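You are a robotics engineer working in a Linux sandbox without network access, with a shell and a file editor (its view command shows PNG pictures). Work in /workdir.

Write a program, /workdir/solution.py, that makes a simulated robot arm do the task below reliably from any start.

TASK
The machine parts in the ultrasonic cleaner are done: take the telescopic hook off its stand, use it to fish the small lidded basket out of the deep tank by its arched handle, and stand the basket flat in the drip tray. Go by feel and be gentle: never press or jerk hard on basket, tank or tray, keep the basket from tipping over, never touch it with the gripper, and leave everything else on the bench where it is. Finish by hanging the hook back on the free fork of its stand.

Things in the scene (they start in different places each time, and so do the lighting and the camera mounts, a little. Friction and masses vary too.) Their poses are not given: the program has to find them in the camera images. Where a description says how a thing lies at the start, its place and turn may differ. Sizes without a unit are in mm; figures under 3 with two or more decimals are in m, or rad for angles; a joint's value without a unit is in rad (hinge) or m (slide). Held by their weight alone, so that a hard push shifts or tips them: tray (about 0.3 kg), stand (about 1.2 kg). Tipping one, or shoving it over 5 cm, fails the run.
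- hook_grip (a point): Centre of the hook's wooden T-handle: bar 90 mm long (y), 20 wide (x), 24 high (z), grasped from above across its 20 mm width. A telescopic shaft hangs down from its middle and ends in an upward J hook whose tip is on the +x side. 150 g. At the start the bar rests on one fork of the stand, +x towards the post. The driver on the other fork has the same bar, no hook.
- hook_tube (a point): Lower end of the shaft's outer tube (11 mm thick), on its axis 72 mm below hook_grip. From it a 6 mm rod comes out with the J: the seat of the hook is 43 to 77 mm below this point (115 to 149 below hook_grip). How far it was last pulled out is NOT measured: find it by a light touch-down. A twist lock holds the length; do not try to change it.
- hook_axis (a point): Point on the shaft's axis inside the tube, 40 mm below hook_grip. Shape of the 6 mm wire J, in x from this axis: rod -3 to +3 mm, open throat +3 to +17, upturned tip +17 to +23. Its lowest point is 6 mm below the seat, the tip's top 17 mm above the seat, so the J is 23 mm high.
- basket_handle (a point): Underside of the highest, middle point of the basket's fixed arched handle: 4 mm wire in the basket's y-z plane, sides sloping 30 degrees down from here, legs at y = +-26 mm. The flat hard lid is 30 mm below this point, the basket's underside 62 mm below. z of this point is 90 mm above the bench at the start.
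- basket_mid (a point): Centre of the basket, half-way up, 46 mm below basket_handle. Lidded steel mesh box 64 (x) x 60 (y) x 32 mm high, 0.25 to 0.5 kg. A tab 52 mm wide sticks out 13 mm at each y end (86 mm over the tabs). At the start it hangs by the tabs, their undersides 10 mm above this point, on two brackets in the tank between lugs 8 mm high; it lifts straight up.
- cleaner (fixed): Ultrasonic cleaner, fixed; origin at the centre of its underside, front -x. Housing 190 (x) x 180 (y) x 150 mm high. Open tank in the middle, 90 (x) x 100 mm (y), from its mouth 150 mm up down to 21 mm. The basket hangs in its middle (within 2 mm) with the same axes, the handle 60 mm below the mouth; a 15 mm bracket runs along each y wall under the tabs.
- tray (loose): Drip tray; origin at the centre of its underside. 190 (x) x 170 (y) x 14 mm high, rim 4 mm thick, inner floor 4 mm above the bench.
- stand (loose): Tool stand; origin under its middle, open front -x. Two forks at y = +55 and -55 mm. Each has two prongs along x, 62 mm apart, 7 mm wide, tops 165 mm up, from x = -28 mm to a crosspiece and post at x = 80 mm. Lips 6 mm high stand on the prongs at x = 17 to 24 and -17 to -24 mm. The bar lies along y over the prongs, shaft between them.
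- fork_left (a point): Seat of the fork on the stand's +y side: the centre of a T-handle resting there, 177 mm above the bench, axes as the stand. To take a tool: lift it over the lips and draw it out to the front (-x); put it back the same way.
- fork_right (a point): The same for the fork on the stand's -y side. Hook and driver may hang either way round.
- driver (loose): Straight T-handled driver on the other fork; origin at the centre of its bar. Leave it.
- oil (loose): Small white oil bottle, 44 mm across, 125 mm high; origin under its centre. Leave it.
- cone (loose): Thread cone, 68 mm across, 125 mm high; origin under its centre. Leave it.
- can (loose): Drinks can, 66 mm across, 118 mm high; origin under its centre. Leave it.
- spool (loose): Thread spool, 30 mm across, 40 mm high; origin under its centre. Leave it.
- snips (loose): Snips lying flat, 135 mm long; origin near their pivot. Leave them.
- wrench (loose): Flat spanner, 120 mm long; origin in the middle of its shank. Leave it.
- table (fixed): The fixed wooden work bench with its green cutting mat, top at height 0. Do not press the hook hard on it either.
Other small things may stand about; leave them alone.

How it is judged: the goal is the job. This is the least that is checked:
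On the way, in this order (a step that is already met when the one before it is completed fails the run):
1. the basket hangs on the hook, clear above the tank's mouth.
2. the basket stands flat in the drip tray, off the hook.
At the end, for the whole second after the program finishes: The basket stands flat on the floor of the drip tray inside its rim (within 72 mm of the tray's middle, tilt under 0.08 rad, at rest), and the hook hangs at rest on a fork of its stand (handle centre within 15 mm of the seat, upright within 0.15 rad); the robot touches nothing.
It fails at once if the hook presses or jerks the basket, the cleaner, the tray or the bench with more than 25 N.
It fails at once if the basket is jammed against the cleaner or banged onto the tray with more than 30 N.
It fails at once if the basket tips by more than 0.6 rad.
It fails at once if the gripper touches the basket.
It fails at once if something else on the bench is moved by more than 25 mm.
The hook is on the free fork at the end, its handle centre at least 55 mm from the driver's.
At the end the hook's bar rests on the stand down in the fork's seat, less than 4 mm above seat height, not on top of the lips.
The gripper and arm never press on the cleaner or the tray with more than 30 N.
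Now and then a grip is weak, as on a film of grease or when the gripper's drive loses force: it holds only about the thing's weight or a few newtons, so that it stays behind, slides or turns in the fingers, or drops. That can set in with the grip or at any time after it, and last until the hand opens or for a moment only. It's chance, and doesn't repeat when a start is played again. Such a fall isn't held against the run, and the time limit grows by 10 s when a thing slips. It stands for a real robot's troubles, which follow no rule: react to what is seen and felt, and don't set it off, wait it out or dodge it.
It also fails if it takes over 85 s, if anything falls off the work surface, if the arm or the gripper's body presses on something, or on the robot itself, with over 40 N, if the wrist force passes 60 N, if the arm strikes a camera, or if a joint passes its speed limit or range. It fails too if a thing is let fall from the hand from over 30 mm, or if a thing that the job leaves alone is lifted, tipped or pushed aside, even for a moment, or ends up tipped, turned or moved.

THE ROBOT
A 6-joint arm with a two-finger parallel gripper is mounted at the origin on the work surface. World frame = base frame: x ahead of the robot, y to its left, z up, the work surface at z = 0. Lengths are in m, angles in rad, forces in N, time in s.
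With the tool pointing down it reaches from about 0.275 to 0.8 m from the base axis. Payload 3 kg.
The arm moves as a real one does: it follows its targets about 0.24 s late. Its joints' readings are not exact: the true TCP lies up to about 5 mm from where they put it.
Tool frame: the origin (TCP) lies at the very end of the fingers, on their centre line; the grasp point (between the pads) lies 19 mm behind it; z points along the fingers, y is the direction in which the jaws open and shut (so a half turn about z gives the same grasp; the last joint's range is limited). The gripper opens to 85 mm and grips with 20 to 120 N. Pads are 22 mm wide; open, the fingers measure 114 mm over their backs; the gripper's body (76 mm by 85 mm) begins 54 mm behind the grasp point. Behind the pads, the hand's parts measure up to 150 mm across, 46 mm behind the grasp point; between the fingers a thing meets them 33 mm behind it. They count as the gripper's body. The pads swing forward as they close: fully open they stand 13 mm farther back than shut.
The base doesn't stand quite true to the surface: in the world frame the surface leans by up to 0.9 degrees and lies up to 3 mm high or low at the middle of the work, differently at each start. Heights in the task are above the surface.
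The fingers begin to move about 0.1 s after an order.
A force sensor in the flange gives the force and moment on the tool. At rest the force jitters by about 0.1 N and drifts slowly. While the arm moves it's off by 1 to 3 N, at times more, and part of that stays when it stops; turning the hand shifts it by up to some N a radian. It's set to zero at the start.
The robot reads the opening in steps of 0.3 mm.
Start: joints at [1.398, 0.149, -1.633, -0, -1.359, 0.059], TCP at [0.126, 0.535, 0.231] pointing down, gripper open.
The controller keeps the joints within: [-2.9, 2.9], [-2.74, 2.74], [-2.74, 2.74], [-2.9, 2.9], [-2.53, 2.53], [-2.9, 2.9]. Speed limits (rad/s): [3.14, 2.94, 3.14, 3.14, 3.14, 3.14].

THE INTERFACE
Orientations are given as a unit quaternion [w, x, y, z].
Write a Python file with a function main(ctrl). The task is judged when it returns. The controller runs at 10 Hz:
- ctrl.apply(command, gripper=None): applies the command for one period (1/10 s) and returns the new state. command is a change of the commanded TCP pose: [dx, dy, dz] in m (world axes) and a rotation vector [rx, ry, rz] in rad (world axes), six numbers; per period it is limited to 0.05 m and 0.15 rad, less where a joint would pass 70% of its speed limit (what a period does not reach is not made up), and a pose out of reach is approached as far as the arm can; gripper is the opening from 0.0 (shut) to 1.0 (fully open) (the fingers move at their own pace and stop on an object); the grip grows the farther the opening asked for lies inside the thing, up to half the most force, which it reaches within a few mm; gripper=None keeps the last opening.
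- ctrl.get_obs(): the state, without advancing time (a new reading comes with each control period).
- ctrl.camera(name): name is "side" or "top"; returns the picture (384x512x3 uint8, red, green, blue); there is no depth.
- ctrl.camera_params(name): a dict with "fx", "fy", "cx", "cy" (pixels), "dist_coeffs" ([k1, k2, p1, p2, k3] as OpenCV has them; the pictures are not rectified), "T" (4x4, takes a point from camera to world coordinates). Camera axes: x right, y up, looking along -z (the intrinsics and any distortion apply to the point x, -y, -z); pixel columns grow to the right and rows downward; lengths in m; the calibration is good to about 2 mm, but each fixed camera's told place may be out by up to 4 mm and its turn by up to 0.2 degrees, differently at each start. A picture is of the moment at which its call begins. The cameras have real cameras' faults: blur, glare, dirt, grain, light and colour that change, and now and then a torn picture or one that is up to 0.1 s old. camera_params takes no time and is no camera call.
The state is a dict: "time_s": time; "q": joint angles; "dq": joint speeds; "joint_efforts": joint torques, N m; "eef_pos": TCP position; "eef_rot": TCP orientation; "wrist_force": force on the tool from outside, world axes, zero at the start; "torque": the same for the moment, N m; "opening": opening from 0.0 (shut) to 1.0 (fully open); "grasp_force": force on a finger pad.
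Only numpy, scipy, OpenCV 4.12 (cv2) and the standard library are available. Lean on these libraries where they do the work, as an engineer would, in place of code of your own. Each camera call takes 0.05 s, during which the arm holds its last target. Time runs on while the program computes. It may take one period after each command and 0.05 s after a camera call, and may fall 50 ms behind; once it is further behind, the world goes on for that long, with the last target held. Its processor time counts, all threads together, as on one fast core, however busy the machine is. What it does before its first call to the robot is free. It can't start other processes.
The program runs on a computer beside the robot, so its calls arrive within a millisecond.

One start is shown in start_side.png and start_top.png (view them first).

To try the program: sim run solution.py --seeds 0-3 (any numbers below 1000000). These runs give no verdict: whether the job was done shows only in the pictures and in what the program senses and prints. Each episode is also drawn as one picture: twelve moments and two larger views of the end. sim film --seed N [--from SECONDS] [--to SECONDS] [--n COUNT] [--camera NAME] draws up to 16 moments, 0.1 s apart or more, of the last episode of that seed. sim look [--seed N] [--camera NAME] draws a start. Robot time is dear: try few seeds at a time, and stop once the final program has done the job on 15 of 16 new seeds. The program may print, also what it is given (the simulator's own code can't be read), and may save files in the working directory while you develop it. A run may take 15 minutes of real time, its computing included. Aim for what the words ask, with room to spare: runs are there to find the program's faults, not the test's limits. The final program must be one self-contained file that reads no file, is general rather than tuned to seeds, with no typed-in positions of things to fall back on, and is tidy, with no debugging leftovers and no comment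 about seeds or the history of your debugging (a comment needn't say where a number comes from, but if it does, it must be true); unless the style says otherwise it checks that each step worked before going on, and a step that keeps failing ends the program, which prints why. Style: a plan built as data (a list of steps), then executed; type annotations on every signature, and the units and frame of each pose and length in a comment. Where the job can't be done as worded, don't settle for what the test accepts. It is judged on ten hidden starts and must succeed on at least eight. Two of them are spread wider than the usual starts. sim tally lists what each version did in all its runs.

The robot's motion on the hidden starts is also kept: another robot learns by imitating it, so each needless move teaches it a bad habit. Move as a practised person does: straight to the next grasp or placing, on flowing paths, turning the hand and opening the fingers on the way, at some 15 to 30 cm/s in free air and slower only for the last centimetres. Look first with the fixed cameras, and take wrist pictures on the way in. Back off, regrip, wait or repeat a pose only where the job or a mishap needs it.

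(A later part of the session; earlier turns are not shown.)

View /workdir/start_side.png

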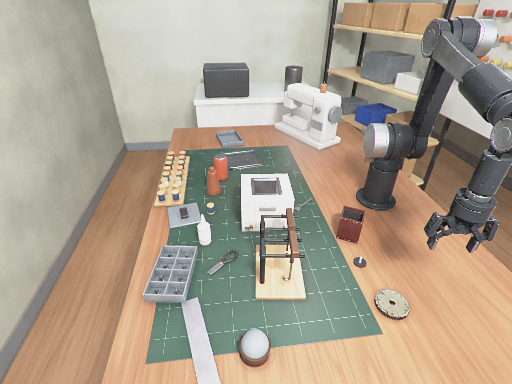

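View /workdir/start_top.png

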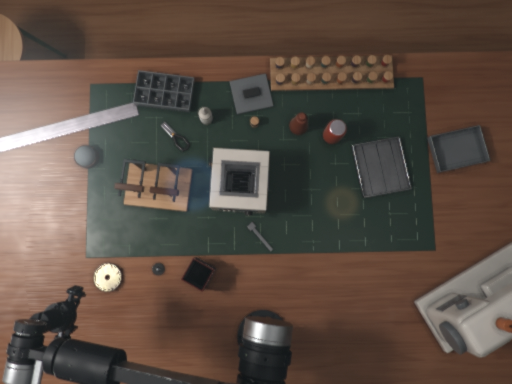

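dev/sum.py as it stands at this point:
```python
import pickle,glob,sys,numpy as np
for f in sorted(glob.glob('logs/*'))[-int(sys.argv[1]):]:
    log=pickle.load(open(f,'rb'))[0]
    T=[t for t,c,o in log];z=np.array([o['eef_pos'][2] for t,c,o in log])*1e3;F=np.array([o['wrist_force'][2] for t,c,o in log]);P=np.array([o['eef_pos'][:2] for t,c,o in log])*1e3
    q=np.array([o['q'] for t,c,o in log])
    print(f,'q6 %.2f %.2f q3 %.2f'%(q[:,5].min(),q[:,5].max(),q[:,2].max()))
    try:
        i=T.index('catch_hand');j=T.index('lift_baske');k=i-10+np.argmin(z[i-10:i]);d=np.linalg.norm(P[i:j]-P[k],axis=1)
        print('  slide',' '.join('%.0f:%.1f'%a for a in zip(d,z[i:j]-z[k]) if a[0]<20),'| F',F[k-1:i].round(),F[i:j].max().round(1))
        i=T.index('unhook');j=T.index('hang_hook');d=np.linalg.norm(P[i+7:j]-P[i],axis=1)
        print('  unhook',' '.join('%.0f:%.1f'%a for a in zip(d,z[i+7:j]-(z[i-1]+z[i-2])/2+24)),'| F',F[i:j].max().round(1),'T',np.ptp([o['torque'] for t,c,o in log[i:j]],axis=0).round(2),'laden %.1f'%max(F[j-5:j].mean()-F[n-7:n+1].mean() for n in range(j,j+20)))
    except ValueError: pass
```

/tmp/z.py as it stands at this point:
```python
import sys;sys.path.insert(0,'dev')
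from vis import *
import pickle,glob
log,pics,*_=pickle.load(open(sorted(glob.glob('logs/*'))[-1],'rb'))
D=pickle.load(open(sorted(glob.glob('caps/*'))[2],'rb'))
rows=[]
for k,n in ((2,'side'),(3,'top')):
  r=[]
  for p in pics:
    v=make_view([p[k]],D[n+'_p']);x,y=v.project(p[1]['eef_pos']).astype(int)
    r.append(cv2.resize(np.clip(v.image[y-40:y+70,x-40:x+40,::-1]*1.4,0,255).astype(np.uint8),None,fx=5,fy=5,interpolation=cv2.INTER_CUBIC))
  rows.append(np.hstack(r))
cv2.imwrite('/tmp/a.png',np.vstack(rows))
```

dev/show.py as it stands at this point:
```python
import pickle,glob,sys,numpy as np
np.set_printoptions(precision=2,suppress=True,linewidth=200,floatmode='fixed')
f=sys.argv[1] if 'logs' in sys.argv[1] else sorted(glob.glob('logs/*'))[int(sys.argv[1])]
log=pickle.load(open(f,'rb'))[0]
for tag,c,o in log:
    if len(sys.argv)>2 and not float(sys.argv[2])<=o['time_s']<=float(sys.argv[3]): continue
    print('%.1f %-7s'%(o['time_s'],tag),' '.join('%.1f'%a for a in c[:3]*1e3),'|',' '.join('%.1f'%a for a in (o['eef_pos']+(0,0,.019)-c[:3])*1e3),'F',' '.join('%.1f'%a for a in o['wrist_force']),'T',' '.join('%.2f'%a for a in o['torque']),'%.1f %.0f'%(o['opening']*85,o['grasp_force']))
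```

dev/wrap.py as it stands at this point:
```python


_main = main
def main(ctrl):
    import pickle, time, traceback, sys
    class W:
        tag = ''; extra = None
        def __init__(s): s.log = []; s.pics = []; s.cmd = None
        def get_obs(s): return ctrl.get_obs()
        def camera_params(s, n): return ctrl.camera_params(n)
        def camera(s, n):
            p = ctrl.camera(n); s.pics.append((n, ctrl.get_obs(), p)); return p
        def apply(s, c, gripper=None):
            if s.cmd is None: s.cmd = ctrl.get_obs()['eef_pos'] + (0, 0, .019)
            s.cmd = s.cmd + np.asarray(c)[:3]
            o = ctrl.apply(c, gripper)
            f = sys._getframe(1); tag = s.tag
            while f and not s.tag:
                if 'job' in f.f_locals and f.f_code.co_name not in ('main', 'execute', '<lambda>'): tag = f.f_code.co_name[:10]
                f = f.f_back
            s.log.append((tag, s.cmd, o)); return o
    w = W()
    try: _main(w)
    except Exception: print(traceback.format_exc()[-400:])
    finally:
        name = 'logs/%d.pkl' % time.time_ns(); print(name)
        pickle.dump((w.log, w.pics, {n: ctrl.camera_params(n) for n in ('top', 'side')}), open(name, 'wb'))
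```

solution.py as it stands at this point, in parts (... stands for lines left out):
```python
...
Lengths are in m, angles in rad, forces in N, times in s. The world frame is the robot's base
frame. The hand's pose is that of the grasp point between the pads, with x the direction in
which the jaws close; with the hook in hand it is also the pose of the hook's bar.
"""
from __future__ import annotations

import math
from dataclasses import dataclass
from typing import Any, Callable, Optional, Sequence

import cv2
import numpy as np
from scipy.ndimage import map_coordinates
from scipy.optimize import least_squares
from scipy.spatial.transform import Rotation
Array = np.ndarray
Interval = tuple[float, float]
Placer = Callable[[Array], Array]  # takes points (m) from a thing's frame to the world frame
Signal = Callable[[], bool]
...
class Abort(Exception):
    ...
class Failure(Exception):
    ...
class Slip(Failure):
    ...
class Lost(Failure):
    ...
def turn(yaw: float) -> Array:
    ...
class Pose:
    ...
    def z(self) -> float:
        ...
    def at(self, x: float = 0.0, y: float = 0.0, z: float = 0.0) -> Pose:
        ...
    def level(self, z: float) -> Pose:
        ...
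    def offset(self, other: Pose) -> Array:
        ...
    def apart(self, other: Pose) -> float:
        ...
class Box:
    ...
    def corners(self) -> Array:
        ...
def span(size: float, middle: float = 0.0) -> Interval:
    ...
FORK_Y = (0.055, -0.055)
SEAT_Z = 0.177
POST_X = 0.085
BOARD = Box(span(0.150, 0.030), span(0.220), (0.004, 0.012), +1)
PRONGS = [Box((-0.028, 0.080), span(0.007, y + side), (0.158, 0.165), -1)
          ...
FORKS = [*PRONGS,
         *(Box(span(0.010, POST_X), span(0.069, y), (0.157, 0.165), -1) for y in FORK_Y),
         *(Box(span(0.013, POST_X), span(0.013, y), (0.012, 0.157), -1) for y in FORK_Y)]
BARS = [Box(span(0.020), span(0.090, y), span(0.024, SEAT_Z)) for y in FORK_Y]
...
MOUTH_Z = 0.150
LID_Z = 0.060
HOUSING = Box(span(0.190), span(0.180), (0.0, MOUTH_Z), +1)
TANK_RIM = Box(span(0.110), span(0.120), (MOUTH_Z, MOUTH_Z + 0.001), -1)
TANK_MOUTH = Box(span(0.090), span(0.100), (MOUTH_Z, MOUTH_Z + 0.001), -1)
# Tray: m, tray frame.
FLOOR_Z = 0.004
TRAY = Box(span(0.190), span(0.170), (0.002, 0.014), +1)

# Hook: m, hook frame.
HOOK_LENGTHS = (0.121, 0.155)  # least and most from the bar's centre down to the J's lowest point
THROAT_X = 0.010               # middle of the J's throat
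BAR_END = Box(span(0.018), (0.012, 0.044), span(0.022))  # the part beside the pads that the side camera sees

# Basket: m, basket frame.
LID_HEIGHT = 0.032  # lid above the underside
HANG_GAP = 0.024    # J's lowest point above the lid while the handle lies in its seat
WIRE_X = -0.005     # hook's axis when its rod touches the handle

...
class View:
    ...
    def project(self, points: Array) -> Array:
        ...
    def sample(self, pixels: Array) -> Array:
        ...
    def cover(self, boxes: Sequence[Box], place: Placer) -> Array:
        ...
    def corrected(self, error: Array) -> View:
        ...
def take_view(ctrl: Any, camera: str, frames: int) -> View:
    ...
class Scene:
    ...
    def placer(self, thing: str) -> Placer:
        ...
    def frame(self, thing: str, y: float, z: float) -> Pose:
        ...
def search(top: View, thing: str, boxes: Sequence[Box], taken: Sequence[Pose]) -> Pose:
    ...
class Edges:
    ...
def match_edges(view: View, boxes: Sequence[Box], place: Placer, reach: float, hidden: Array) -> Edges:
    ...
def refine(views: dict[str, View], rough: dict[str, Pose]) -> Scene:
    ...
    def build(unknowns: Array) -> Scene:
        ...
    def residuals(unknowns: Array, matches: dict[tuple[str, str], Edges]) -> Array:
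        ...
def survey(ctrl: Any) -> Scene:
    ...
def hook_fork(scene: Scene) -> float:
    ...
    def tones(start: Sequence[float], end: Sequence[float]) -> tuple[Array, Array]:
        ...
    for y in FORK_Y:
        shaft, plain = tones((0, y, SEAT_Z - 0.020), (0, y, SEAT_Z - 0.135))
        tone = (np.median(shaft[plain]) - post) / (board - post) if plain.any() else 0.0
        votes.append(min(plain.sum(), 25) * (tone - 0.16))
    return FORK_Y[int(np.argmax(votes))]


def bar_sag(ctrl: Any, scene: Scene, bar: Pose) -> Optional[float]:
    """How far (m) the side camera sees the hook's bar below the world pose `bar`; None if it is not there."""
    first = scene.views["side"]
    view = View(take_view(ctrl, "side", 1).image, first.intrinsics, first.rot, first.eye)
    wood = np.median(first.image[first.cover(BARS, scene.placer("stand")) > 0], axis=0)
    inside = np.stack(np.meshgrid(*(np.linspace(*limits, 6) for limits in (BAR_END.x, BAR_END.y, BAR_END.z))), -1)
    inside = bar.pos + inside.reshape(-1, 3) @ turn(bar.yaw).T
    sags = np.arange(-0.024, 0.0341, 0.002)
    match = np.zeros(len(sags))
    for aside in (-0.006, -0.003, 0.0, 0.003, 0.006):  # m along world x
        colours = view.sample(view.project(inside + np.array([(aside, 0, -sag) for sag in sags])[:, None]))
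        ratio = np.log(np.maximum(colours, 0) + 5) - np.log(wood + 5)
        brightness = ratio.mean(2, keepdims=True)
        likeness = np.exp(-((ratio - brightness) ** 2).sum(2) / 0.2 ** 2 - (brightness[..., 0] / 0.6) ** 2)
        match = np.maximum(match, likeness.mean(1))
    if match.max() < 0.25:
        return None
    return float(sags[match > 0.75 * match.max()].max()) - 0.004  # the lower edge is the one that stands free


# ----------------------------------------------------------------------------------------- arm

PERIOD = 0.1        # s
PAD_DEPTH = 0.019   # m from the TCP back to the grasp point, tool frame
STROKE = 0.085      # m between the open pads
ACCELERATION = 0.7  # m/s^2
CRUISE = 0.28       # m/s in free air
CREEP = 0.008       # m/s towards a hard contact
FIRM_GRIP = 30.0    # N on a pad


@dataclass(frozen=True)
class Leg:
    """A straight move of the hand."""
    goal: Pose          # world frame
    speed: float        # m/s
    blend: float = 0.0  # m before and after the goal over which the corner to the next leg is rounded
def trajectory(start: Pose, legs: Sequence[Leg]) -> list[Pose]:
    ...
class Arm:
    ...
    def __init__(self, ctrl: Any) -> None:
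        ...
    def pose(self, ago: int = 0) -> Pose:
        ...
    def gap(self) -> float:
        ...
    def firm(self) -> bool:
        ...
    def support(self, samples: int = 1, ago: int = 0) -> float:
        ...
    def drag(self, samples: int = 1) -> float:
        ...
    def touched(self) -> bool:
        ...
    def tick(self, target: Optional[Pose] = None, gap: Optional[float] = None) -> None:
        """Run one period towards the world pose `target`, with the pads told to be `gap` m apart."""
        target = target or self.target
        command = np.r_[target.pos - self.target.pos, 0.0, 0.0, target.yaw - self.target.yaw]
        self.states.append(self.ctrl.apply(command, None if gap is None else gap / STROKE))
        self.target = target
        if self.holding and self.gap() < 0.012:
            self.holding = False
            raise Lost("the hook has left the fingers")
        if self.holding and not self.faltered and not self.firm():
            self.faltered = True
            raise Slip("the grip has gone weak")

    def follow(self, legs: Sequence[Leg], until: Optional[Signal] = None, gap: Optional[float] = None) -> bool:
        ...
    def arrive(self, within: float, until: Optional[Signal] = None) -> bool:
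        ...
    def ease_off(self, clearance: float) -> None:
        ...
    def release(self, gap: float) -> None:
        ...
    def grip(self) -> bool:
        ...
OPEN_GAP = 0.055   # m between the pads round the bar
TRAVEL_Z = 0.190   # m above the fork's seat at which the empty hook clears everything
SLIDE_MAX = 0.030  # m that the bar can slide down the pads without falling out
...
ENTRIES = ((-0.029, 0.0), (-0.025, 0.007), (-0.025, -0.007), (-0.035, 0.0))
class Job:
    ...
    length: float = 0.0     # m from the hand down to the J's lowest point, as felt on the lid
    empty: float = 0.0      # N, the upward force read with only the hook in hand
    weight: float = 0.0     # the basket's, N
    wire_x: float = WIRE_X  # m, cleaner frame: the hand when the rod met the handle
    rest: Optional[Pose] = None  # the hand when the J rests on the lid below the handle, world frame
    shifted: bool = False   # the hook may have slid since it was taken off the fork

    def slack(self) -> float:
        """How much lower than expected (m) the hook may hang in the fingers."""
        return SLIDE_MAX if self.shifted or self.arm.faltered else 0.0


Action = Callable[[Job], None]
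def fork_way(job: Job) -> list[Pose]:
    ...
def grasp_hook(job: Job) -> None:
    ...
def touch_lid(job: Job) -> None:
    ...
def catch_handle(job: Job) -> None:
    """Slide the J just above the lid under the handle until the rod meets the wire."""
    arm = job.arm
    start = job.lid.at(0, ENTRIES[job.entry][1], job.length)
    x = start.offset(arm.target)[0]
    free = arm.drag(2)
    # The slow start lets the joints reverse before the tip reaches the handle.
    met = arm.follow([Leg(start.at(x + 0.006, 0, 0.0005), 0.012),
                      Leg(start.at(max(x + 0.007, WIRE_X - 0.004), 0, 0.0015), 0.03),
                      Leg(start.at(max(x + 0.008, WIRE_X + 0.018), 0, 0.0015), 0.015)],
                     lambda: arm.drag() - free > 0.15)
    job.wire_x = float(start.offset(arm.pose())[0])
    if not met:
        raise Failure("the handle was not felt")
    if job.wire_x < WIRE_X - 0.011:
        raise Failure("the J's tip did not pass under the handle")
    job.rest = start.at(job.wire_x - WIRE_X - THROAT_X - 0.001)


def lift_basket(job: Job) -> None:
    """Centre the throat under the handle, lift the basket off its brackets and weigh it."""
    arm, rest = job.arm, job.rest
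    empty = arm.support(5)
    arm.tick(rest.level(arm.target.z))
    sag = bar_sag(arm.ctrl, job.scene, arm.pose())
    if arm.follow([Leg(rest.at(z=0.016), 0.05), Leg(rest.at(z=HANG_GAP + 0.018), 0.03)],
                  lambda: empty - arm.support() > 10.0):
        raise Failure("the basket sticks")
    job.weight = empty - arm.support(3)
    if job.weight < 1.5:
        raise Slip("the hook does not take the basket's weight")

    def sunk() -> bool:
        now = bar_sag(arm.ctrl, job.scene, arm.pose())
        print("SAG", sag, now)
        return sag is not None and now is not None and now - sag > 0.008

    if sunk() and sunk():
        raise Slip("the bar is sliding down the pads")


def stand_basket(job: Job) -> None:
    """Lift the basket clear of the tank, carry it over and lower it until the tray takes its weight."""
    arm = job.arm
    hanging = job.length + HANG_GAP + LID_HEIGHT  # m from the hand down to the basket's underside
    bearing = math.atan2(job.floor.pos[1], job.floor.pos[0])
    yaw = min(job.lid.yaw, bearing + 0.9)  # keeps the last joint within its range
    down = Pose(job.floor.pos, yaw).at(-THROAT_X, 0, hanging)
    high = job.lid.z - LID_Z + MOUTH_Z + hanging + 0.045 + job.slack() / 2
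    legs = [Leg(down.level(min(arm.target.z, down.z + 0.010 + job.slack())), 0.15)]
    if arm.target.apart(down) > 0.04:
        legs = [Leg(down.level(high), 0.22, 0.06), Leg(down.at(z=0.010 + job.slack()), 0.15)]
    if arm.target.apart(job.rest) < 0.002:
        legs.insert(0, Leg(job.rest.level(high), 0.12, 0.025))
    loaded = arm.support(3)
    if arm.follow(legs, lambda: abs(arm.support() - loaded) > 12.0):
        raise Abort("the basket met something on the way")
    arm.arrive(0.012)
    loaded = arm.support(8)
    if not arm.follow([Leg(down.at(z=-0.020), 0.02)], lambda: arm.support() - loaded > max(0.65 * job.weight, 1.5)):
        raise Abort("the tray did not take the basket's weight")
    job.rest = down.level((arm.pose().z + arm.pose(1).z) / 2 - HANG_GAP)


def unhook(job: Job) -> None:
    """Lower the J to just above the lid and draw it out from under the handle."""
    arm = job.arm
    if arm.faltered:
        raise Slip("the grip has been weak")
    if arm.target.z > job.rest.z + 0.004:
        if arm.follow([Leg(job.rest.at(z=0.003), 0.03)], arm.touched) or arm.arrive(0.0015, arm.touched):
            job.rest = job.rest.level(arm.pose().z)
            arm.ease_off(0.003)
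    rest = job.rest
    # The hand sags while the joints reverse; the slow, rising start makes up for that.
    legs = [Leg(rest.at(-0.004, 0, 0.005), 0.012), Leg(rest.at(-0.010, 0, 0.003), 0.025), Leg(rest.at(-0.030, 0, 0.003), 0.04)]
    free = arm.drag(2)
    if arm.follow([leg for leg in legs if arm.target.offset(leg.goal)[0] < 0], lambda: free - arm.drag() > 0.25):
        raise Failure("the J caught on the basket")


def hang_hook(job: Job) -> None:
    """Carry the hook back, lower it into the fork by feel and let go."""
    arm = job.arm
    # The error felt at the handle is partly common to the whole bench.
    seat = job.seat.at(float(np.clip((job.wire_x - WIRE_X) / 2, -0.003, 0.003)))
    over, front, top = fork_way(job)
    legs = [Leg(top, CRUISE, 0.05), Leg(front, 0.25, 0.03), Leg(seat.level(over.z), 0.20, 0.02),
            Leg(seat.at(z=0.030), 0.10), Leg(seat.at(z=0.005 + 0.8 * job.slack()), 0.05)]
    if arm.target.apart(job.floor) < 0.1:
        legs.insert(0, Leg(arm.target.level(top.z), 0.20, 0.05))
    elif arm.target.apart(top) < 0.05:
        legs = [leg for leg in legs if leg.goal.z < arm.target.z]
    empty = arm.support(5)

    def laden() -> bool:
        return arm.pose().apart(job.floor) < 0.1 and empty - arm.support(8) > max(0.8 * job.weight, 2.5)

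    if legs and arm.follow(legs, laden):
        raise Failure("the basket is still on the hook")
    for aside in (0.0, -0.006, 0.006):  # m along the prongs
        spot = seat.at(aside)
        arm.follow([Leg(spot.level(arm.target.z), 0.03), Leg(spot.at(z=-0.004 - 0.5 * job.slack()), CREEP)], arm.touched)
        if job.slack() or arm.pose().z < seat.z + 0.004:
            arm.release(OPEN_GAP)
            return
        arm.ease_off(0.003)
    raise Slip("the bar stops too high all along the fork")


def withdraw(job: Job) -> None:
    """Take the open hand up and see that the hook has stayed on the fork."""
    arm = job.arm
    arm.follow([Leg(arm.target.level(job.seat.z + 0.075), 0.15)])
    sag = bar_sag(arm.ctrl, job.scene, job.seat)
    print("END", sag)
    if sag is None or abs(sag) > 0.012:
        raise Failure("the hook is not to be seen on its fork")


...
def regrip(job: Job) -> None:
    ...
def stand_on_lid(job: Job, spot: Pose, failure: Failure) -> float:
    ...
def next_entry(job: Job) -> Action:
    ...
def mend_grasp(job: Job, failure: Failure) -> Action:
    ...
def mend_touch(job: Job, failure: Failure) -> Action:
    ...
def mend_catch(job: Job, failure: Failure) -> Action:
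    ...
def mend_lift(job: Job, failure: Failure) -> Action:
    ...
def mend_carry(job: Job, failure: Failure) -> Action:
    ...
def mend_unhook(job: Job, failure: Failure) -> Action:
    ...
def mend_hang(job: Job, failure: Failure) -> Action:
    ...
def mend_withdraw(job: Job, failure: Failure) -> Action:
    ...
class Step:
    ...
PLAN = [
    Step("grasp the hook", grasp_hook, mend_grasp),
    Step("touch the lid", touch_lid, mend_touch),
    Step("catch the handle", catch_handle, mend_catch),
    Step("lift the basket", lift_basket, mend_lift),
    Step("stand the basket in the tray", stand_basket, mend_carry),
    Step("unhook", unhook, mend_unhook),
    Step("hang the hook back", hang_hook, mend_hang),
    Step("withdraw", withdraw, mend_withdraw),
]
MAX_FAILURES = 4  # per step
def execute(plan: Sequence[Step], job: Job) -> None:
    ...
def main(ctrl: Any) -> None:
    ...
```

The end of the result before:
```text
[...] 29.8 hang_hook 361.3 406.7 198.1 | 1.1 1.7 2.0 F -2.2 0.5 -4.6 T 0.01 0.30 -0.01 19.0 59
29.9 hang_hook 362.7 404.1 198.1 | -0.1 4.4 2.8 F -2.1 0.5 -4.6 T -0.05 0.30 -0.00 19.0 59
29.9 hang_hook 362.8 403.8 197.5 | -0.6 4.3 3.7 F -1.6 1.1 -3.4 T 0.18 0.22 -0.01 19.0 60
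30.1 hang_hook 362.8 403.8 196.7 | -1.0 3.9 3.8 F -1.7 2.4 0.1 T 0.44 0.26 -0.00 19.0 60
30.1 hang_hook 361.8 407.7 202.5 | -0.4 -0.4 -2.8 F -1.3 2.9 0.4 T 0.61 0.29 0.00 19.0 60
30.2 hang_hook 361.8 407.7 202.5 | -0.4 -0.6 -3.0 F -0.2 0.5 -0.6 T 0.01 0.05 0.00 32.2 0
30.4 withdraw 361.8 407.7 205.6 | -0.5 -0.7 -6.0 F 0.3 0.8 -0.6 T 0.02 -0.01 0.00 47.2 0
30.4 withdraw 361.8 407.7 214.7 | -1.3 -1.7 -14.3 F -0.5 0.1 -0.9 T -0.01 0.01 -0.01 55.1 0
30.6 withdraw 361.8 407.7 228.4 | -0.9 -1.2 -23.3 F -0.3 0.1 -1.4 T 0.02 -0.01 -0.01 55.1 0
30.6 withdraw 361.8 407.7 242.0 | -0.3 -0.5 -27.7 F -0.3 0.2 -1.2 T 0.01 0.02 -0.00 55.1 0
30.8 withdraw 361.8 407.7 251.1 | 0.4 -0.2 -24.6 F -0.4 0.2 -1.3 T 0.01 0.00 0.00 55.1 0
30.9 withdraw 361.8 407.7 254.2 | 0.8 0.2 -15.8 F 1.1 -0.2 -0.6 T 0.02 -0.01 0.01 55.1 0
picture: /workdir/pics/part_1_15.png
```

```bash
cd /workdir; python3 - <<'E'
s=open('solution.py').read()
def rep(a,b):
    global s
    assert s.count(a)==1,a
    s=s.replace(a,b)
rep('''    if arm.target.z > job.rest.z + 0.004:
        if arm.follow([Leg(job.rest.at(z=0.003), 0.03)], arm.touched) or arm.arrive(0.0015, arm.touched):
            job.rest = job.rest.level(arm.pose().z)
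            arm.ease_off(0.003)
''','''
    def on_lid() -> bool:
        return arm.support() - job.empty > 4.0

    if arm.target.z > job.rest.z + 0.004:
        if arm.follow([Leg(job.rest.at(z=0.003), 0.03)], on_lid) or arm.arrive(0.0015, on_lid):
            job.rest = job.rest.level(arm.pose().z)
            arm.ease_off(0.003)
        else:
            job.empty = arm.support(6)
''')
rep('''    job.rest = down.level((arm.pose().z + arm.pose(1).z) / 2 - HANG_GAP)
''','''    job.rest = down.level((arm.pose().z + arm.pose(1).z) / 2 - HANG_GAP)
    job.empty = loaded + job.weight
''')
rep('''    empty = arm.support(5)

    def laden() -> bool:
        return arm.pose().apart(job.floor) < 0.1 and empty - arm.support(8) > max(0.8 * job.weight, 2.5)
''','''
    def laden() -> bool:
        return arm.pose().apart(job.floor) < 0.1 and job.empty - arm.support(8) > max(0.75 * job.weight, 2.0)
''')
rep('''    if arm.follow(legs, lambda: abs(arm.support() - loaded) > 12.0):
        raise Abort("the basket met something on the way")
''','''    arm.follow(legs)
''')
rep('''    loaded = arm.support(3)
''','')
rep('''        self.target = target
        if self.holding and self.gap()''','''        self.target = target
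        if np.linalg.norm(self.states[-1]["wrist_force"]) > COLLISION:
            self.ctrl.apply(np.r_[self.pose(2).pos - target.pos, 0.0, 0.0, 0.0])
            raise Abort("the hand has run into something")
        if self.holding and self.gap()''')
rep("FIRM_GRIP = 30.0    # N on a pad\n","FIRM_GRIP = 30.0    # N on a pad\nCOLLISION = 35.0    # N at the wrist\n")
open('solution.py','w').write(s)
w=open('dev/wrap.py').read()
w=w.replace("    w = W()\n","    w = W(); P = {n: ctrl.camera_params(n) for n in ('top', 'side')}\n").replace("w.pics, {n: ctrl.camera_params(n) for n in ('top', 'side')})","w.pics, P)")
open('dev/wrap.py','w').write(w)
E
cat solution.py dev/wrap.py > t1.py; sim run t1.py --seeds 14-15 | grep -v drawn;python3 dev/sum.py 2
```

```text
seed 14: ran (31.94 s, 0.54 s of it while the program computed)
  peaks (forces smoothed over 0.04 s; joint_speed as a share of its limit): {'wrist_N': 11.64, 'joint_speed': 0.28}
  printed:
    SAG 0.012000000000000035 0.012000000000000035
    END 0.03000000000000005
    withdraw: the hook is not to be seen on its fork
    END 0.03000000000000005
    withdraw: the hook is not to be seen on its fork
    END 0.03000000000000005
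    withdraw: the hook is not to be seen on its fork
    END 0.03000000000000005
    withdraw: the hook is not to be seen on its fork
    Stopped: 'withdraw' keeps failing.
    logs/1799217018264549012.pkl
seed 15: ran (28.37 s, 0.32 s of it while the program computed)
  peaks (forces smoothed over 0.04 s; joint_speed as a share of its limit): {'wrist_N': 8.92, 'joint_speed': 0.25}
  printed:
    SAG 0.00600000000000003 0.012000000000000035
    END 0.010000000000000033
    Done: the basket stands in the tray and the hook hangs on its fork.
    logs/1799217007272855778.pkl
2 run
logs/1799217007272855778.pkl q6 -1.68 0.06 q3 -1.04
  slide 2:2.8 0:2.8 0:2.8 1:3.0 2:3.3 4:2.6 6:1.8 8:1.6 11:1.7 14:1.7 16:1.8 18:1.9 | F [ 8.  8. -0. -1. -1.] -0.2
  unhook 0:4.8 0:4.0 0:3.8 1:3.5 1:2.8 2:1.9 3:1.7 4:2.9 6:3.6 9:3.7 12:3.5 15:3.5 19:3.5 23:3.6 | F -0.3 T [0.04 0.04 0.04] laden 0.5
logs/1799217018264549012.pkl q6 -2.27 0.06 q3 -1.35
  slide 1:5.3 1:5.4 2:5.3 2:4.8 2:2.2 2:0.9 5:1.0 8:1.3 11:1.4 14:1.6 17:1.8 19:1.8 | F [ 6.  8.  8.  3. -2. -2. -2.] -1.2
  unhook 0:4.8 0:4.1 0:3.9 1:3.6 1:3.0 2:2.2 4:1.3 5:1.7 7:2.8 9:3.3 12:3.4 15:3.5 19:3.5 22:3.6 | F -0.9 T [0.04 0.04 0.03] laden 0.6
```

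```bash
cd /workdir; cat > /tmp/z.py <<'E'
import sys;sys.path.insert(0,'.');sys.path.insert(0,'dev')
import solution as m, pickle,glob,cv2,numpy as np
rows=[]
for f in sorted(glob.glob('logs/*'))[-3:]:
    log,pics,P=pickle.load(open(f,'rb'))
    class C:
        k=-1
        def camera_params(s,n): return P[n]
        def camera(s,n): s.k+=1;return pics[s.k][2]
        def get_obs(s): return pics[s.k][1]
    c=C();sc=m.survey(c);r=[]
    for k in range(3):
        v0=sc.views['side'];v=m.View(m.take_view(c,'side',1).image,v0.intrinsics,v0.rot,v0.eye)
        p=m.Arm(c).pose() if k<2 else sc.frame('stand',m.hook_fork(sc),.177)
        x,y=v.project(p.pos).astype(int)
        im=cv2.resize(np.clip(v.image[y-25:y+25,x-25:x+25,::-1]*1.3,0,255).astype(np.uint8),None,fx=10,fy=10,interpolation=cv2.INTER_CUBIC)
        for q in v.project(p.pos+m.BAR_END.corners()@m.turn(p.yaw).T): cv2.circle(im,tuple(((q-(x-25,y-25)+.5)*10).astype(int).tolist()),3,(0,255,0),-1)
        r.append(im)
    rows.append(np.hstack(r))
cv2.imwrite('/tmp/a.png',np.vstack(rows))
E
python3 /tmp/z.py
```

View /tmp/a.png

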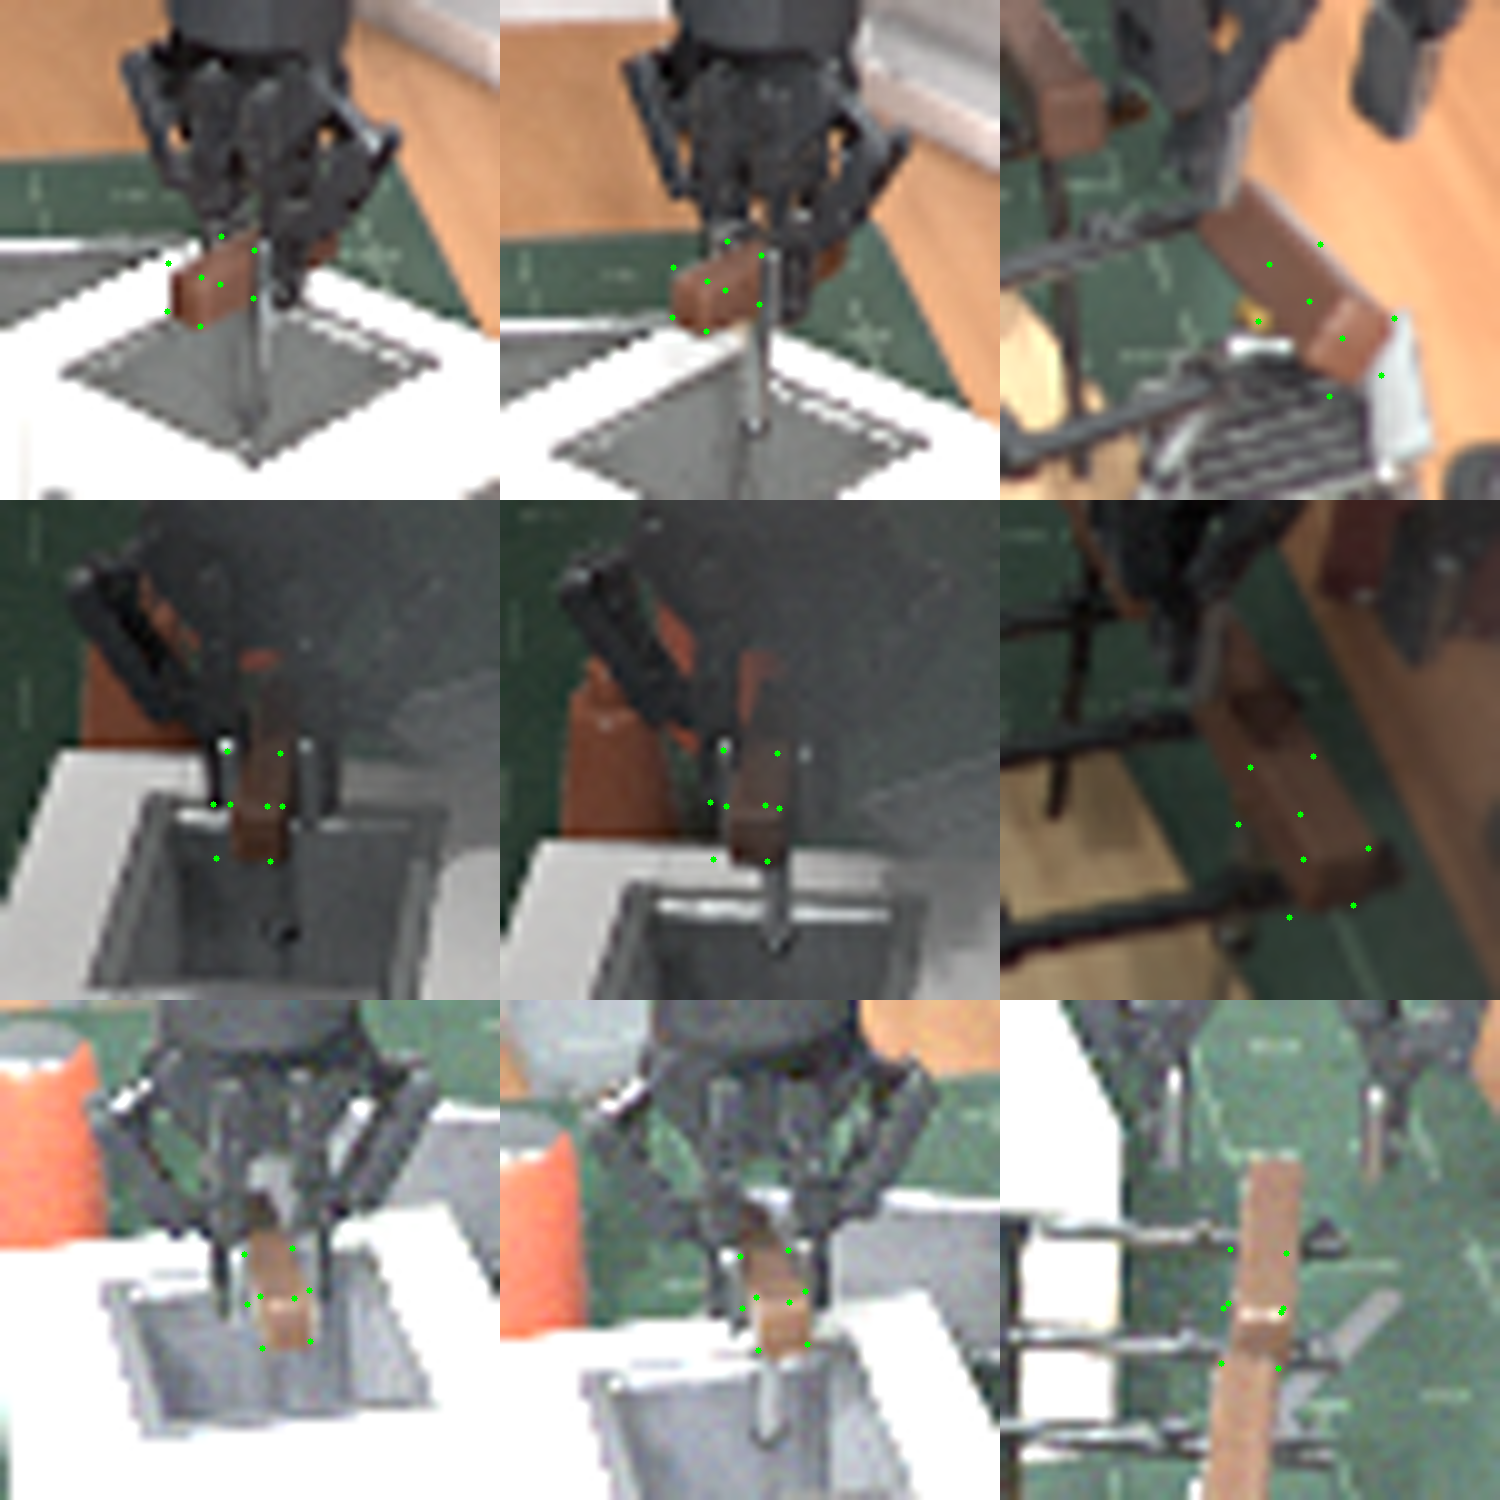

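```bash
cd /workdir; python3 - <<'E'
s=open('solution.py').read()
def rep(a,b):
    global s
    assert s.count(a)==1,a
    s=s.replace(a,b)
i=s.index('def bar_sag');j=s.index('# ----------------------------------------------------------------------------------------- arm')
s=s[:i]+'''def bar_patch(side: View, bar: Pose) -> Array:
    """Redness, at 1 mm per cell, round the near end of a bar whose centre should be at the world pose `bar`."""
    across, up = np.meshgrid(np.arange(-28, 29), np.arange(40, -49, -1))  # mm along world x and z
    offsets = np.dstack([across, np.zeros_like(up), up]) / 1000
    red, green, _ = cv2.split(np.maximum(side.sample(side.project(bar.at(y=BAR_END).pos + offsets)), 0))
    return np.clip((red - green) / (red + green + 10), 0.02, 0.15)


def bar_drop(before: Array, after: Array) -> Optional[float]:
    """How far (m) the bar has sunk between two patches; None if the second one does not show it."""
    margin = 12  # cells
    match = cv2.matchTemplate(after, before[margin:-30, margin:-margin], cv2.TM_CCOEFF_NORMED)
    _, best, _, (_, row) = cv2.minMaxLoc(match)
    return (row - margin) / 1000 if best > 0.5 else None


'''+s[j:]
rep("BAR_END = Box(span(0.018), (0.012, 0.044), span(0.022))  # the part beside the pads that the side camera sees","BAR_END = 0.045                # y of the bar's end that faces the side camera")
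rep('''    sag = bar_sag(arm.ctrl, job.scene, arm.pose())
    if arm.follow''','''    before = bar_patch(job.glance(), arm.pose())
    if arm.follow''')
rep('''        now = bar_sag(arm.ctrl, job.scene, arm.pose())
        print("SAG", sag, now)
        return sag is not None and now is not None and now - sag > 0.008

    if sunk() and sunk():''','''        drop = bar_drop(before, bar_patch(job.glance(), arm.pose()))
        print("SAG", drop)
        return drop is not None and drop > 0.008

    if sunk() and sunk():  # a second picture guards against a torn one''')
rep('''    sag = bar_sag(arm.ctrl, job.scene, job.seat)
    print("END", sag)
    if sag is None or abs(sag) > 0.012:''','''    drop = bar_drop(bar_patch(job.scene.views["side"], job.seat), bar_patch(job.glance(), job.seat))
    print("END", drop)
    if drop is None or abs(drop) > 0.010:''')
rep('''    def slack(self)''','''    def glance(self) -> View:
        """A new side picture, with the camera's pose as the survey corrected it."""
        return replace(self.scene.views["side"], image=take_view(self.arm.ctrl, "side", 1).image)

    def slack(self)''')
rep("import dataclass\n","import dataclass, replace\n")
open('solution.py','w').write(s)
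E
cat > dev/tv6.py <<'E'
import sys;sys.path.insert(0,'.');sys.path.insert(0,'dev')
import solution as m, pickle,glob,cv2,numpy as np
for f in sorted(glob.glob('logs/*'))[-int(sys.argv[1]):]:
    log,pics,P=pickle.load(open(f,'rb'))
    if len(pics)<9: continue
    class C:
        k=-1
        def camera_params(s,n): return P[n]
        def camera(s,n): s.k+=1;return pics[s.k][2]
        def get_obs(s): return pics[s.k][1]
    c=C();sc=m.survey(c);g=lambda:m.replace(sc.views['side'],image=m.take_view(c,'side',1).image)
    a=m.bar_patch(g(),m.Arm(c).pose());v=g();p=m.Arm(c).pose()
    seat=sc.frame('stand',m.hook_fork(sc),.177);c.k=len(pics)-2;e=g()
    print([m.bar_drop(a,m.bar_patch(v,p.at(z=d))) for d in (0,.01,.018)],m.bar_drop(m.bar_patch(sc.views['side'],seat),m.bar_patch(e,seat)))
E
python3 dev/tv6.py 3
```

```text
[0.001, 0.011, 0.019] -0.012
[0.001, 0.011, 0.019] -0.001
[0.001, 0.011, 0.019] 0.0
```

```bash
cd /workdir; cat > dev/inj.py <<'E'

_main2 = _main
def _main(w):
    tag, at, force, silent, ticks = FAULT
    st = {'n': 0, 'on': False, 'done': False, 'g': 0.0, 'cmd': 19.6, 'k': 0}
    class F:
        def get_obs(s): return w.get_obs()
        def camera_params(s, n): return w.camera_params(n)
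        def camera(s, n): return w.camera(n)
        def apply(s, c, gripper=None):
            if gripper is not None: st['g'] = gripper
            if w.log and w.log[-1][0] == tag: st['n'] += 1
            if st['n'] >= at and not st['done'] and not st['on']: st['on'] = True; print('fault at', w.log[-1][2]['time_s'])
            if st['on'] and (st['g'] > 0.25 or st['k'] >= ticks): st['on'] = False; st['done'] = True
            g = st['g']
            if st['on']:
                st['k'] += 1
                if st['k'] > 3 and st['k'] % 2 == 0: st['cmd'] += float(np.clip((w.log[-1][2]['grasp_force'] - force) * 0.02, -.3, .3))
                g = st['cmd'] / 85
            o = dict(w.apply(c, g))
            if silent and st['k'] and (st['on']) and o['opening'] > .2: o['grasp_force'] = 59.
            return o
    _main2(F())
E
mk(){ (cat solution.py dev/wrap.py; echo "FAULT=$2"; cat dev/inj.py) > $1; }
mk f1.py "('catch_hand',4,6,False,999)"; sim run f1.py --seeds 16 | grep -v drawn; python3 dev/show.py -1 9 20 | grep -v touch_lid
```

```text
seed 16: ran (36.73 s, 0.28 s of it while the program computed)
  peaks (forces smoothed over 0.04 s; joint_speed as a share of its limit): {'wrist_N': 9.07, 'joint_speed': 0.34}
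  printed:
    fault at 12.7833
    catch the handle: the grip has gone weak
    SAG -0.001
    END -0.003
    Done: the basket stands in the tray and the hook hangs on its fork.
    logs/1799217206203627652.pkl
1 run
12.5 catch_hand 578.5 -84.3 196.8 | -1.5 0.6 4.4 F -1.6 -0.4 -1.4 T -0.02 0.06 -0.02 19.3 59
12.6 catch_hand 579.5 -84.9 196.7 | -0.4 1.0 4.5 F -1.2 0.0 -1.8 T -0.01 0.03 -0.03 19.3 59
12.7 catch_hand 580.5 -85.5 196.6 | -0.8 1.5 4.6 F -1.4 -0.3 -2.0 T 0.01 0.07 -0.04 19.3 59
12.8 catch_hand 581.5 -86.1 196.5 | -1.5 2.1 4.6 F -1.1 -0.5 -1.4 T -0.00 0.04 -0.04 19.3 59
12.9 catch_hand 582.5 -86.7 196.4 | -2.8 2.3 2.9 F -2.0 0.4 -1.4 T -0.00 0.06 -0.04 19.3 59
13.0 catch_hand 584.2 -87.7 196.5 | -4.9 2.4 0.1 F -1.0 -0.1 -1.5 T -0.01 0.06 -0.03 19.3 59
13.1 catch_hand 586.8 -89.0 196.7 | -5.6 2.8 -0.4 F -1.5 -0.1 -1.5 T -0.00 0.06 -0.03 19.8 19
13.2 mend_catch 584.9 -88.1 196.7 | -0.9 0.7 0.1 F -1.2 -0.3 -0.9 T -0.04 0.05 -0.04 19.8 19
13.3 mend_catch 582.4 -86.9 196.7 | 3.0 -1.1 0.2 F -0.4 -0.4 -1.1 T -0.04 0.00 -0.01 19.8 4
13.4 mend_catch 581.2 -86.3 196.3 | 4.2 -1.6 0.6 F -0.6 -0.1 -0.9 T -0.01 0.01 -0.02 19.8 4
13.5 mend_catch 581.2 -86.3 195.4 | 4.1 -1.6 1.5 F -0.4 0.1 -0.7 T -0.03 0.01 -0.01 19.8 4
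13.6 mend_catch 581.2 -86.3 194.4 | 2.6 -1.5 1.2 F -0.6 -0.3 5.4 T 0.04 0.02 -0.02 19.8 3
13.7 mend_catch 581.2 -86.3 193.5 | 1.1 -1.3 2.1 F -0.5 -0.1 3.6 T -0.03 -0.13 -0.01 19.8 4
13.8 mend_catch 581.2 -86.3 192.6 | 0.8 -1.3 2.9 F -0.9 -0.1 7.4 T 0.02 -0.05 -0.03 19.8 5
13.9 mend_catch 582.1 -87.6 195.5 | -0.0 -0.0 -0.1 F -1.3 0.0 9.5 T 0.01 0.04 -0.03 19.8 5
14.0 mend_catch 582.1 -87.6 195.5 | -0.3 0.1 -0.5 F -0.4 -0.4 0.4 T -0.05 -0.01 -0.03 25.9 0
14.1 mend_catch 582.1 -87.6 195.5 | -0.3 0.0 -0.4 F -0.5 -0.6 3.3 T -0.12 -0.11 -0.03 19.3 59
14.2 mend_catch 581.8 -87.6 205.1 | -0.0 0.0 -10.0 F -0.3 -0.8 3.7 T -0.12 -0.12 -0.02 19.3 59
14.3 mend_catch 581.8 -87.6 206.1 | -0.6 0.1 -10.7 F -0.6 -0.3 -1.9 T -0.03 -0.00 -0.01 19.3 59
14.4 mend_catch 581.8 -87.6 196.1 | -2.4 0.3 2.1 F -1.7 0.4 -2.1 T 0.01 0.09 -0.02 19.3 59
14.5 mend_catch 581.8 -87.6 196.1 | -1.5 0.2 4.0 F -1.6 -0.2 -2.0 T 0.01 0.07 -0.03 19.3 59
14.6 catch_hand 582.7 -87.9 196.1 | -2.4 0.5 4.0 F -1.6 -0.0 -2.0 T 0.02 0.08 -0.03 19.3 59
14.7 catch_hand 583.8 -88.2 196.0 | -2.2 0.7 4.0 F -1.5 0.1 -2.0 T 0.02 0.05 -0.05 19.3 59
14.8 catch_hand 584.9 -88.6 196.0 | -2.6 1.0 4.0 F -1.3 -0.2 -1.6 T -0.01 0.05 -0.04 19.3 59
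14.9 catch_hand 586.1 -88.9 196.0 | -3.1 1.3 3.3 F -0.9 -0.3 -1.0 T -0.02 0.04 -0.02 19.3 59
15.0 catch_hand 587.2 -89.3 196.0 | -2.8 1.5 2.1 F -1.1 0.0 -1.2 T 0.00 0.06 -0.04 19.3 59
15.1 catch_hand 589.0 -90.2 196.2 | -3.2 2.2 1.2 F -1.0 -0.2 -1.3 T -0.03 0.05 -0.03 19.3 59
15.2 catch_hand 591.6 -91.5 196.5 | -4.1 3.4 0.4 F -1.5 -0.0 -1.1 T -0.01 0.05 -0.02 19.3 59
15.3 catch_hand 594.1 -92.9 196.8 | -4.3 4.6 0.2 F -0.9 0.0 -1.7 T -0.01 0.06 -0.04 19.3 59
15.4 catch_hand 595.9 -93.8 197.0 | -3.1 4.5 0.2 F -1.9 -0.3 -1.6 T -0.01 0.06 -0.05 19.3 59
15.5 catch_hand 597.2 -94.5 197.0 | -2.0 3.4 0.4 F -1.1 -0.7 -1.3 T -0.01 0.04 -0.05 19.3 59
15.6 catch_hand 598.5 -95.2 197.0 | -2.4 2.6 0.4 F -1.2 -0.2 -1.5 T -0.01 0.07 -0.04 19.3 59
15.7 catch_hand 599.8 -95.9 197.0 | -2.5 2.1 0.4 F -1.4 -0.1 -0.7 T -0.02 0.06 -0.04 19.3 59
15.8 catch_hand 601.1 -96.6 197.0 | -2.8 2.0 0.4 F -2.1 0.9 -1.3 T 0.15 0.26 -0.03 19.3 59
15.9 lift_baske 592.7 -92.1 197.0 | 6.6 -3.1 0.4 F -1.9 0.2 -0.8 T 0.06 0.20 -0.05 19.3 59
16.0 lift_baske 592.7 -92.1 199.9 | 5.9 -3.1 -3.0 F -1.1 -0.4 -1.1 T -0.03 0.03 -0.05 19.3 59
16.1 lift_baske 592.7 -92.1 204.6 | 3.0 -2.8 -7.8 F -0.4 0.2 -1.7 T -0.00 0.05 -0.01 19.3 59
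16.2 lift_baske 592.7 -92.1 209.3 | 1.9 -2.6 -9.6 F -0.8 -0.4 -2.0 T 0.00 0.02 -0.02 19.3 59
16.3 lift_baske 592.7 -92.1 212.8 | 0.1 -2.4 -9.3 F -0.9 -0.6 -2.3 T -0.00 0.04 -0.03 19.3 59
16.4 lift_baske 592.7 -92.1 215.7 | -1.8 -2.2 -9.5 F -0.2 -0.2 -1.6 T 0.01 0.04 -0.01 19.3 59
16.5 lift_baske 592.7 -92.1 218.5 | -2.9 -1.5 -9.7 F -1.2 -0.3 -1.8 T -0.00 0.07 -0.03 19.3 59
16.6 lift_baske 592.7 -92.1 221.3 | -1.7 -0.7 -8.2 F -0.7 -0.0 -1.9 T -0.01 0.05 -0.03 19.3 59
16.7 lift_baske 592.7 -92.1 224.2 | -0.7 -0.1 -7.0 F -1.3 -0.8 -2.0 T -0.03 0.03 -0.04 19.3 59
16.8 lift_baske 592.7 -92.1 227.0 | -0.6 0.2 -6.8 F -1.2 -0.6 -4.7 T -0.02 0.10 -0.03 19.3 59
16.9 lift_baske 592.7 -92.1 229.8 | -0.8 0.3 -7.1 F -1.4 -0.6 -6.2 T -0.02 0.14 -0.03 19.3 59
17.0 lift_baske 592.7 -92.1 232.7 | -0.4 0.4 -6.6 F -1.0 -0.1 -6.4 T 0.04 0.08 -0.02 19.3 59
17.1 lift_baske 592.7 -92.1 235.5 | -0.1 0.3 -6.2 F -1.2 0.3 -6.5 T 0.07 0.06 -0.02 19.3 59
17.2 lift_baske 592.7 -92.1 237.5 | -0.0 0.3 -5.2 F -0.8 -0.6 -5.5 T -0.03 0.08 -0.03 19.3 59
17.4 stand_bask 592.7 -92.1 241.4 | 0.1 0.4 -5.4 F -1.6 0.0 -5.8 T 0.00 0.12 -0.03 19.3 59
17.5 stand_bask 592.7 -92.1 250.6 | -0.0 0.4 -12.3 F -1.2 0.3 -5.8 T 0.01 0.08 -0.03 19.3 59
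17.6 stand_bask 592.7 -92.1 262.3 | -0.1 0.4 -19.5 F -1.3 0.0 -7.0 T 0.02 0.10 -0.05 19.3 59
17.7 stand_bask 592.7 -92.1 274.1 | -0.1 0.3 -23.3 F -0.7 0.1 -6.4 T -0.01 0.10 -0.02 19.3 59
17.8 stand_bask 592.7 -92.1 285.8 | 0.2 0.3 -24.6 F -0.9 0.1 -5.6 T -0.02 0.11 -0.04 19.3 59
17.9 stand_bask 592.7 -92.1 297.6 | 0.4 0.3 -25.1 F -0.6 -0.8 -6.2 T 0.02 0.09 -0.02 19.3 59
18.0 stand_bask 592.7 -92.1 309.3 | 0.4 0.3 -25.5 F -1.4 -0.7 -6.0 T -0.00 0.08 -0.04 19.3 59
18.1 stand_bask 592.7 -92.1 321.1 | 0.4 0.3 -25.8 F -2.0 -0.4 -6.1 T -0.00 0.08 -0.04 19.3 59
18.2 stand_bask 592.7 -92.1 332.8 | 0.3 0.3 -25.8 F -0.5 -1.4 -6.2 T -0.04 0.12 -0.05 19.3 59
18.3 stand_bask 592.7 -92.1 344.6 | 0.3 0.4 -26.0 F -0.5 -0.7 -5.9 T -0.01 0.07 -0.03 19.3 59
18.4 stand_bask 592.7 -92.1 356.3 | 0.3 0.3 -25.9 F -0.3 0.1 -5.1 T 0.03 0.09 -0.03 19.3 59
18.5 stand_bask 592.7 -92.1 368.1 | 0.4 0.3 -26.0 F -1.4 0.0 -5.8 T 0.00 0.06 -0.01 19.3 59
18.6 stand_bask 592.6 -92.2 380.1 | 0.4 0.4 -26.2 F -0.2 -0.4 -5.5 T -0.01 0.09 -0.02 19.3 59
18.7 stand_bask 589.8 -94.8 392.4 | 3.1 3.0 -26.3 F -1.0 0.4 -5.7 T 0.00 0.09 -0.05 19.3 59
18.8 stand_bask 583.5 -100.7 399.4 | 8.7 9.0 -21.6 F -0.9 -0.8 -6.2 T 0.03 0.06 -0.03 19.3 59
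18.9 stand_bask 572.5 -111.0 401.5 | 17.4 19.0 -13.8 F -0.7 -0.1 -5.8 T 0.10 0.01 -0.03 19.3 59
19.0 stand_bask 557.4 -125.1 401.5 | 27.1 27.6 -5.6 F -0.6 0.7 -6.5 T 0.15 0.01 -0.03 19.3 59
19.1 stand_bask 541.6 -139.8 401.5 | 34.1 31.5 1.5 F -1.1 0.3 -5.2 T 0.13 -0.00 -0.01 19.3 59
19.2 stand_bask 525.9 -154.5 401.5 | 35.5 32.7 2.0 F -0.1 -0.8 -6.3 T 0.05 0.01 -0.02 19.3 59
19.3 stand_bask 510.2 -169.2 401.5 | 35.1 33.0 1.6 F -0.9 -0.8 -5.6 T -0.10 0.05 -0.02 19.3 59
19.4 stand_bask 494.4 -183.9 401.5 | 34.9 33.4 2.1 F -0.1 0.4 -6.2 T -0.00 0.11 -0.00 19.3 59
19.5 stand_bask 478.7 -198.6 401.5 | 34.5 33.8 2.4 F -1.1 0.6 -5.9 T 0.10 0.11 -0.02 19.3 59
19.6 stand_bask 462.9 -213.3 401.5 | 34.1 34.0 2.6 F 0.8 -0.1 -6.2 T 0.06 0.01 0.00 19.3 59
19.7 stand_bask 447.2 -228.0 401.5 | 34.5 34.1 2.7 F -0.6 -0.5 -5.3 T -0.09 0.00 -0.02 19.3 59
19.8 stand_bask 431.4 -242.6 401.5 | 34.4 34.2 2.6 F 0.4 0.5 -5.8 T -0.05 0.05 -0.00 19.3 59
19.9 stand_bask 415.7 -257.3 401.5 | 34.4 34.4 2.6 F -1.0 -0.5 -5.0 T 0.03 0.10 -0.03 19.3 59
20.0 stand_bask 399.9 -272.0 401.2 | 34.5 34.5 2.9 F -0.2 0.4 -6.0 T 0.08 0.06 -0.00 19.3 59
```

```bash
cd /workdir; sed -i 's/start.at(x + 0.006, 0, 0.0005)/start.at(x + 0.006, 0, 0.001)/; s/0, 0.0015), 0.0/0, 0.0018), 0.0/' solution.py; grep -n "0.0018" solution.py
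mk(){ (cat solution.py dev/wrap.py; echo "FAULT=$2"; cat dev/inj.py) > $1; }
mk f1.py "('catch_hand',12,7,True,999)"; mk f2.py "('touch_lid',17,6,False,999)"; mk f3.py "('unhook',3,5,False,999)"; mk f4.py "('hang_hook',25,6,False,999)"; mk f5.py "('touch_lid',1,4,False,999)"
(cat solution.py dev/wrap.py; echo "ENTRIES=tuple((x,y+0.013) for x,y in ENTRIES)") > f6.py
(cat solution.py dev/wrap.py; echo "ENTRIES=tuple((x-0.013,y) for x,y in ENTRIES)") > f7.py
(cat solution.py dev/wrap.py; echo "ENTRIES=tuple((x+0.010,y) for x,y in ENTRIES)") > f8.py
for i in 1 2 3 4 5 6 7 8; do echo "== f$i"; sim run f$i.py --seeds $((16+i)) | grep -v -e drawn -e "1 run" -e printed; done
```

```text
613:                      Leg(start.at(max(x + 0.007, WIRE_X - 0.004), 0, 0.0018), 0.03),
614:                      Leg(start.at(max(x + 0.008, WIRE_X + 0.018), 0, 0.0018), 0.015)],
== f1
seed 17: ran (28.97 s, 0.32 s of it while the program computed)
  peaks (forces smoothed over 0.04 s; joint_speed as a share of its limit): {'wrist_N': 11.1, 'joint_speed': 0.22}
    fault at 11.1167
    SAG None
    END -0.001
    Done: the basket stands in the tray and the hook hangs on its fork.
    logs/1799217308545251287.pkl
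== f2
seed 18: ran (15.92 s, 0.32 s of it while the program computed)
  peaks (forces smoothed over 0.04 s; joint_speed as a share of its limit): {'wrist_N': 11.49, 'joint_speed': 0.22}
    fault at 5.2167
    touch the lid: the grip has gone weak
    Stopped: the fingers do not get a firm grip again.
    logs/1799217355089608417.pkl
== f3
seed 19: ran (34.33 s, 0.28 s of it while the program computed)
  peaks (forces smoothed over 0.04 s; joint_speed as a share of its limit): {'wrist_N': 11.89, 'joint_speed': 0.32}
    SAG 0.0
    fault at 19.3833
    unhook: the grip has gone weak
    END 0.0
    Done: the basket stands in the tray and the hook hangs on its fork.
    logs/1799217444311457869.pkl
== f4
seed 20: ran (32.27 s, 0.33 s of it while the program computed)
  peaks (forces smoothed over 0.04 s; joint_speed as a share of its limit): {'wrist_N': 9.02, 'joint_speed': 0.24}
    SAG 0.0
    fault at 24.025
    hang the hook back: the grip has gone weak
    END 0.0
    Done: the basket stands in the tray and the hook hangs on its fork.
    logs/1799217535980640131.pkl
== f5
seed 21: ran (33.93 s, 0.38 s of it while the program computed)
  peaks (forces smoothed over 0.04 s; joint_speed as a share of its limit): {'wrist_N': 14.68, 'joint_speed': 0.21}
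    fault at 4.075
    touch the lid: the grip has gone weak
    SAG 0.0
    hang the hook back: the bar stops too high all along the fork
    END -0.002
    Done: the basket stands in the tray and the hook hangs on its fork.
    logs/1799217642412736163.pkl
== f6
seed 22: ran (29.74 s, 0.49 s of it while the program computed)
  peaks (forces smoothed over 0.04 s; joint_speed as a share of its limit): {'wrist_N': 11.51, 'joint_speed': 0.28}
    SAG 0.0
    END -0.001
    Done: the basket stands in the tray and the hook hangs on its fork.
    logs/1799217725051569206.pkl
== f7
seed 23: ran (21.17 s, 0.47 s of it while the program computed)
  peaks (forces smoothed over 0.04 s; joint_speed as a share of its limit): {'wrist_N': 34.12, 'joint_speed': 0.2}
    catch the handle: the J's tip did not pass under the handle
    catch the handle: the J's tip did not pass under the handle
    catch the handle: the J's tip did not pass under the handle
    catch the handle: the J's tip did not pass under the handle
    Stopped: 'catch the handle' keeps failing.
    logs/1799217788698045772.pkl
== f8
seed 24: ran (28.95 s, 0.4 s of it while the program computed)
  peaks (forces smoothed over 0.04 s; joint_speed as a share of its limit): {'wrist_N': 10.84, 'joint_speed': 0.31}
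    SAG 0.001
    END 0.0
    Done: the basket stands in the tray and the hook hangs on its fork.
    logs/1799217828890379608.pkl
```

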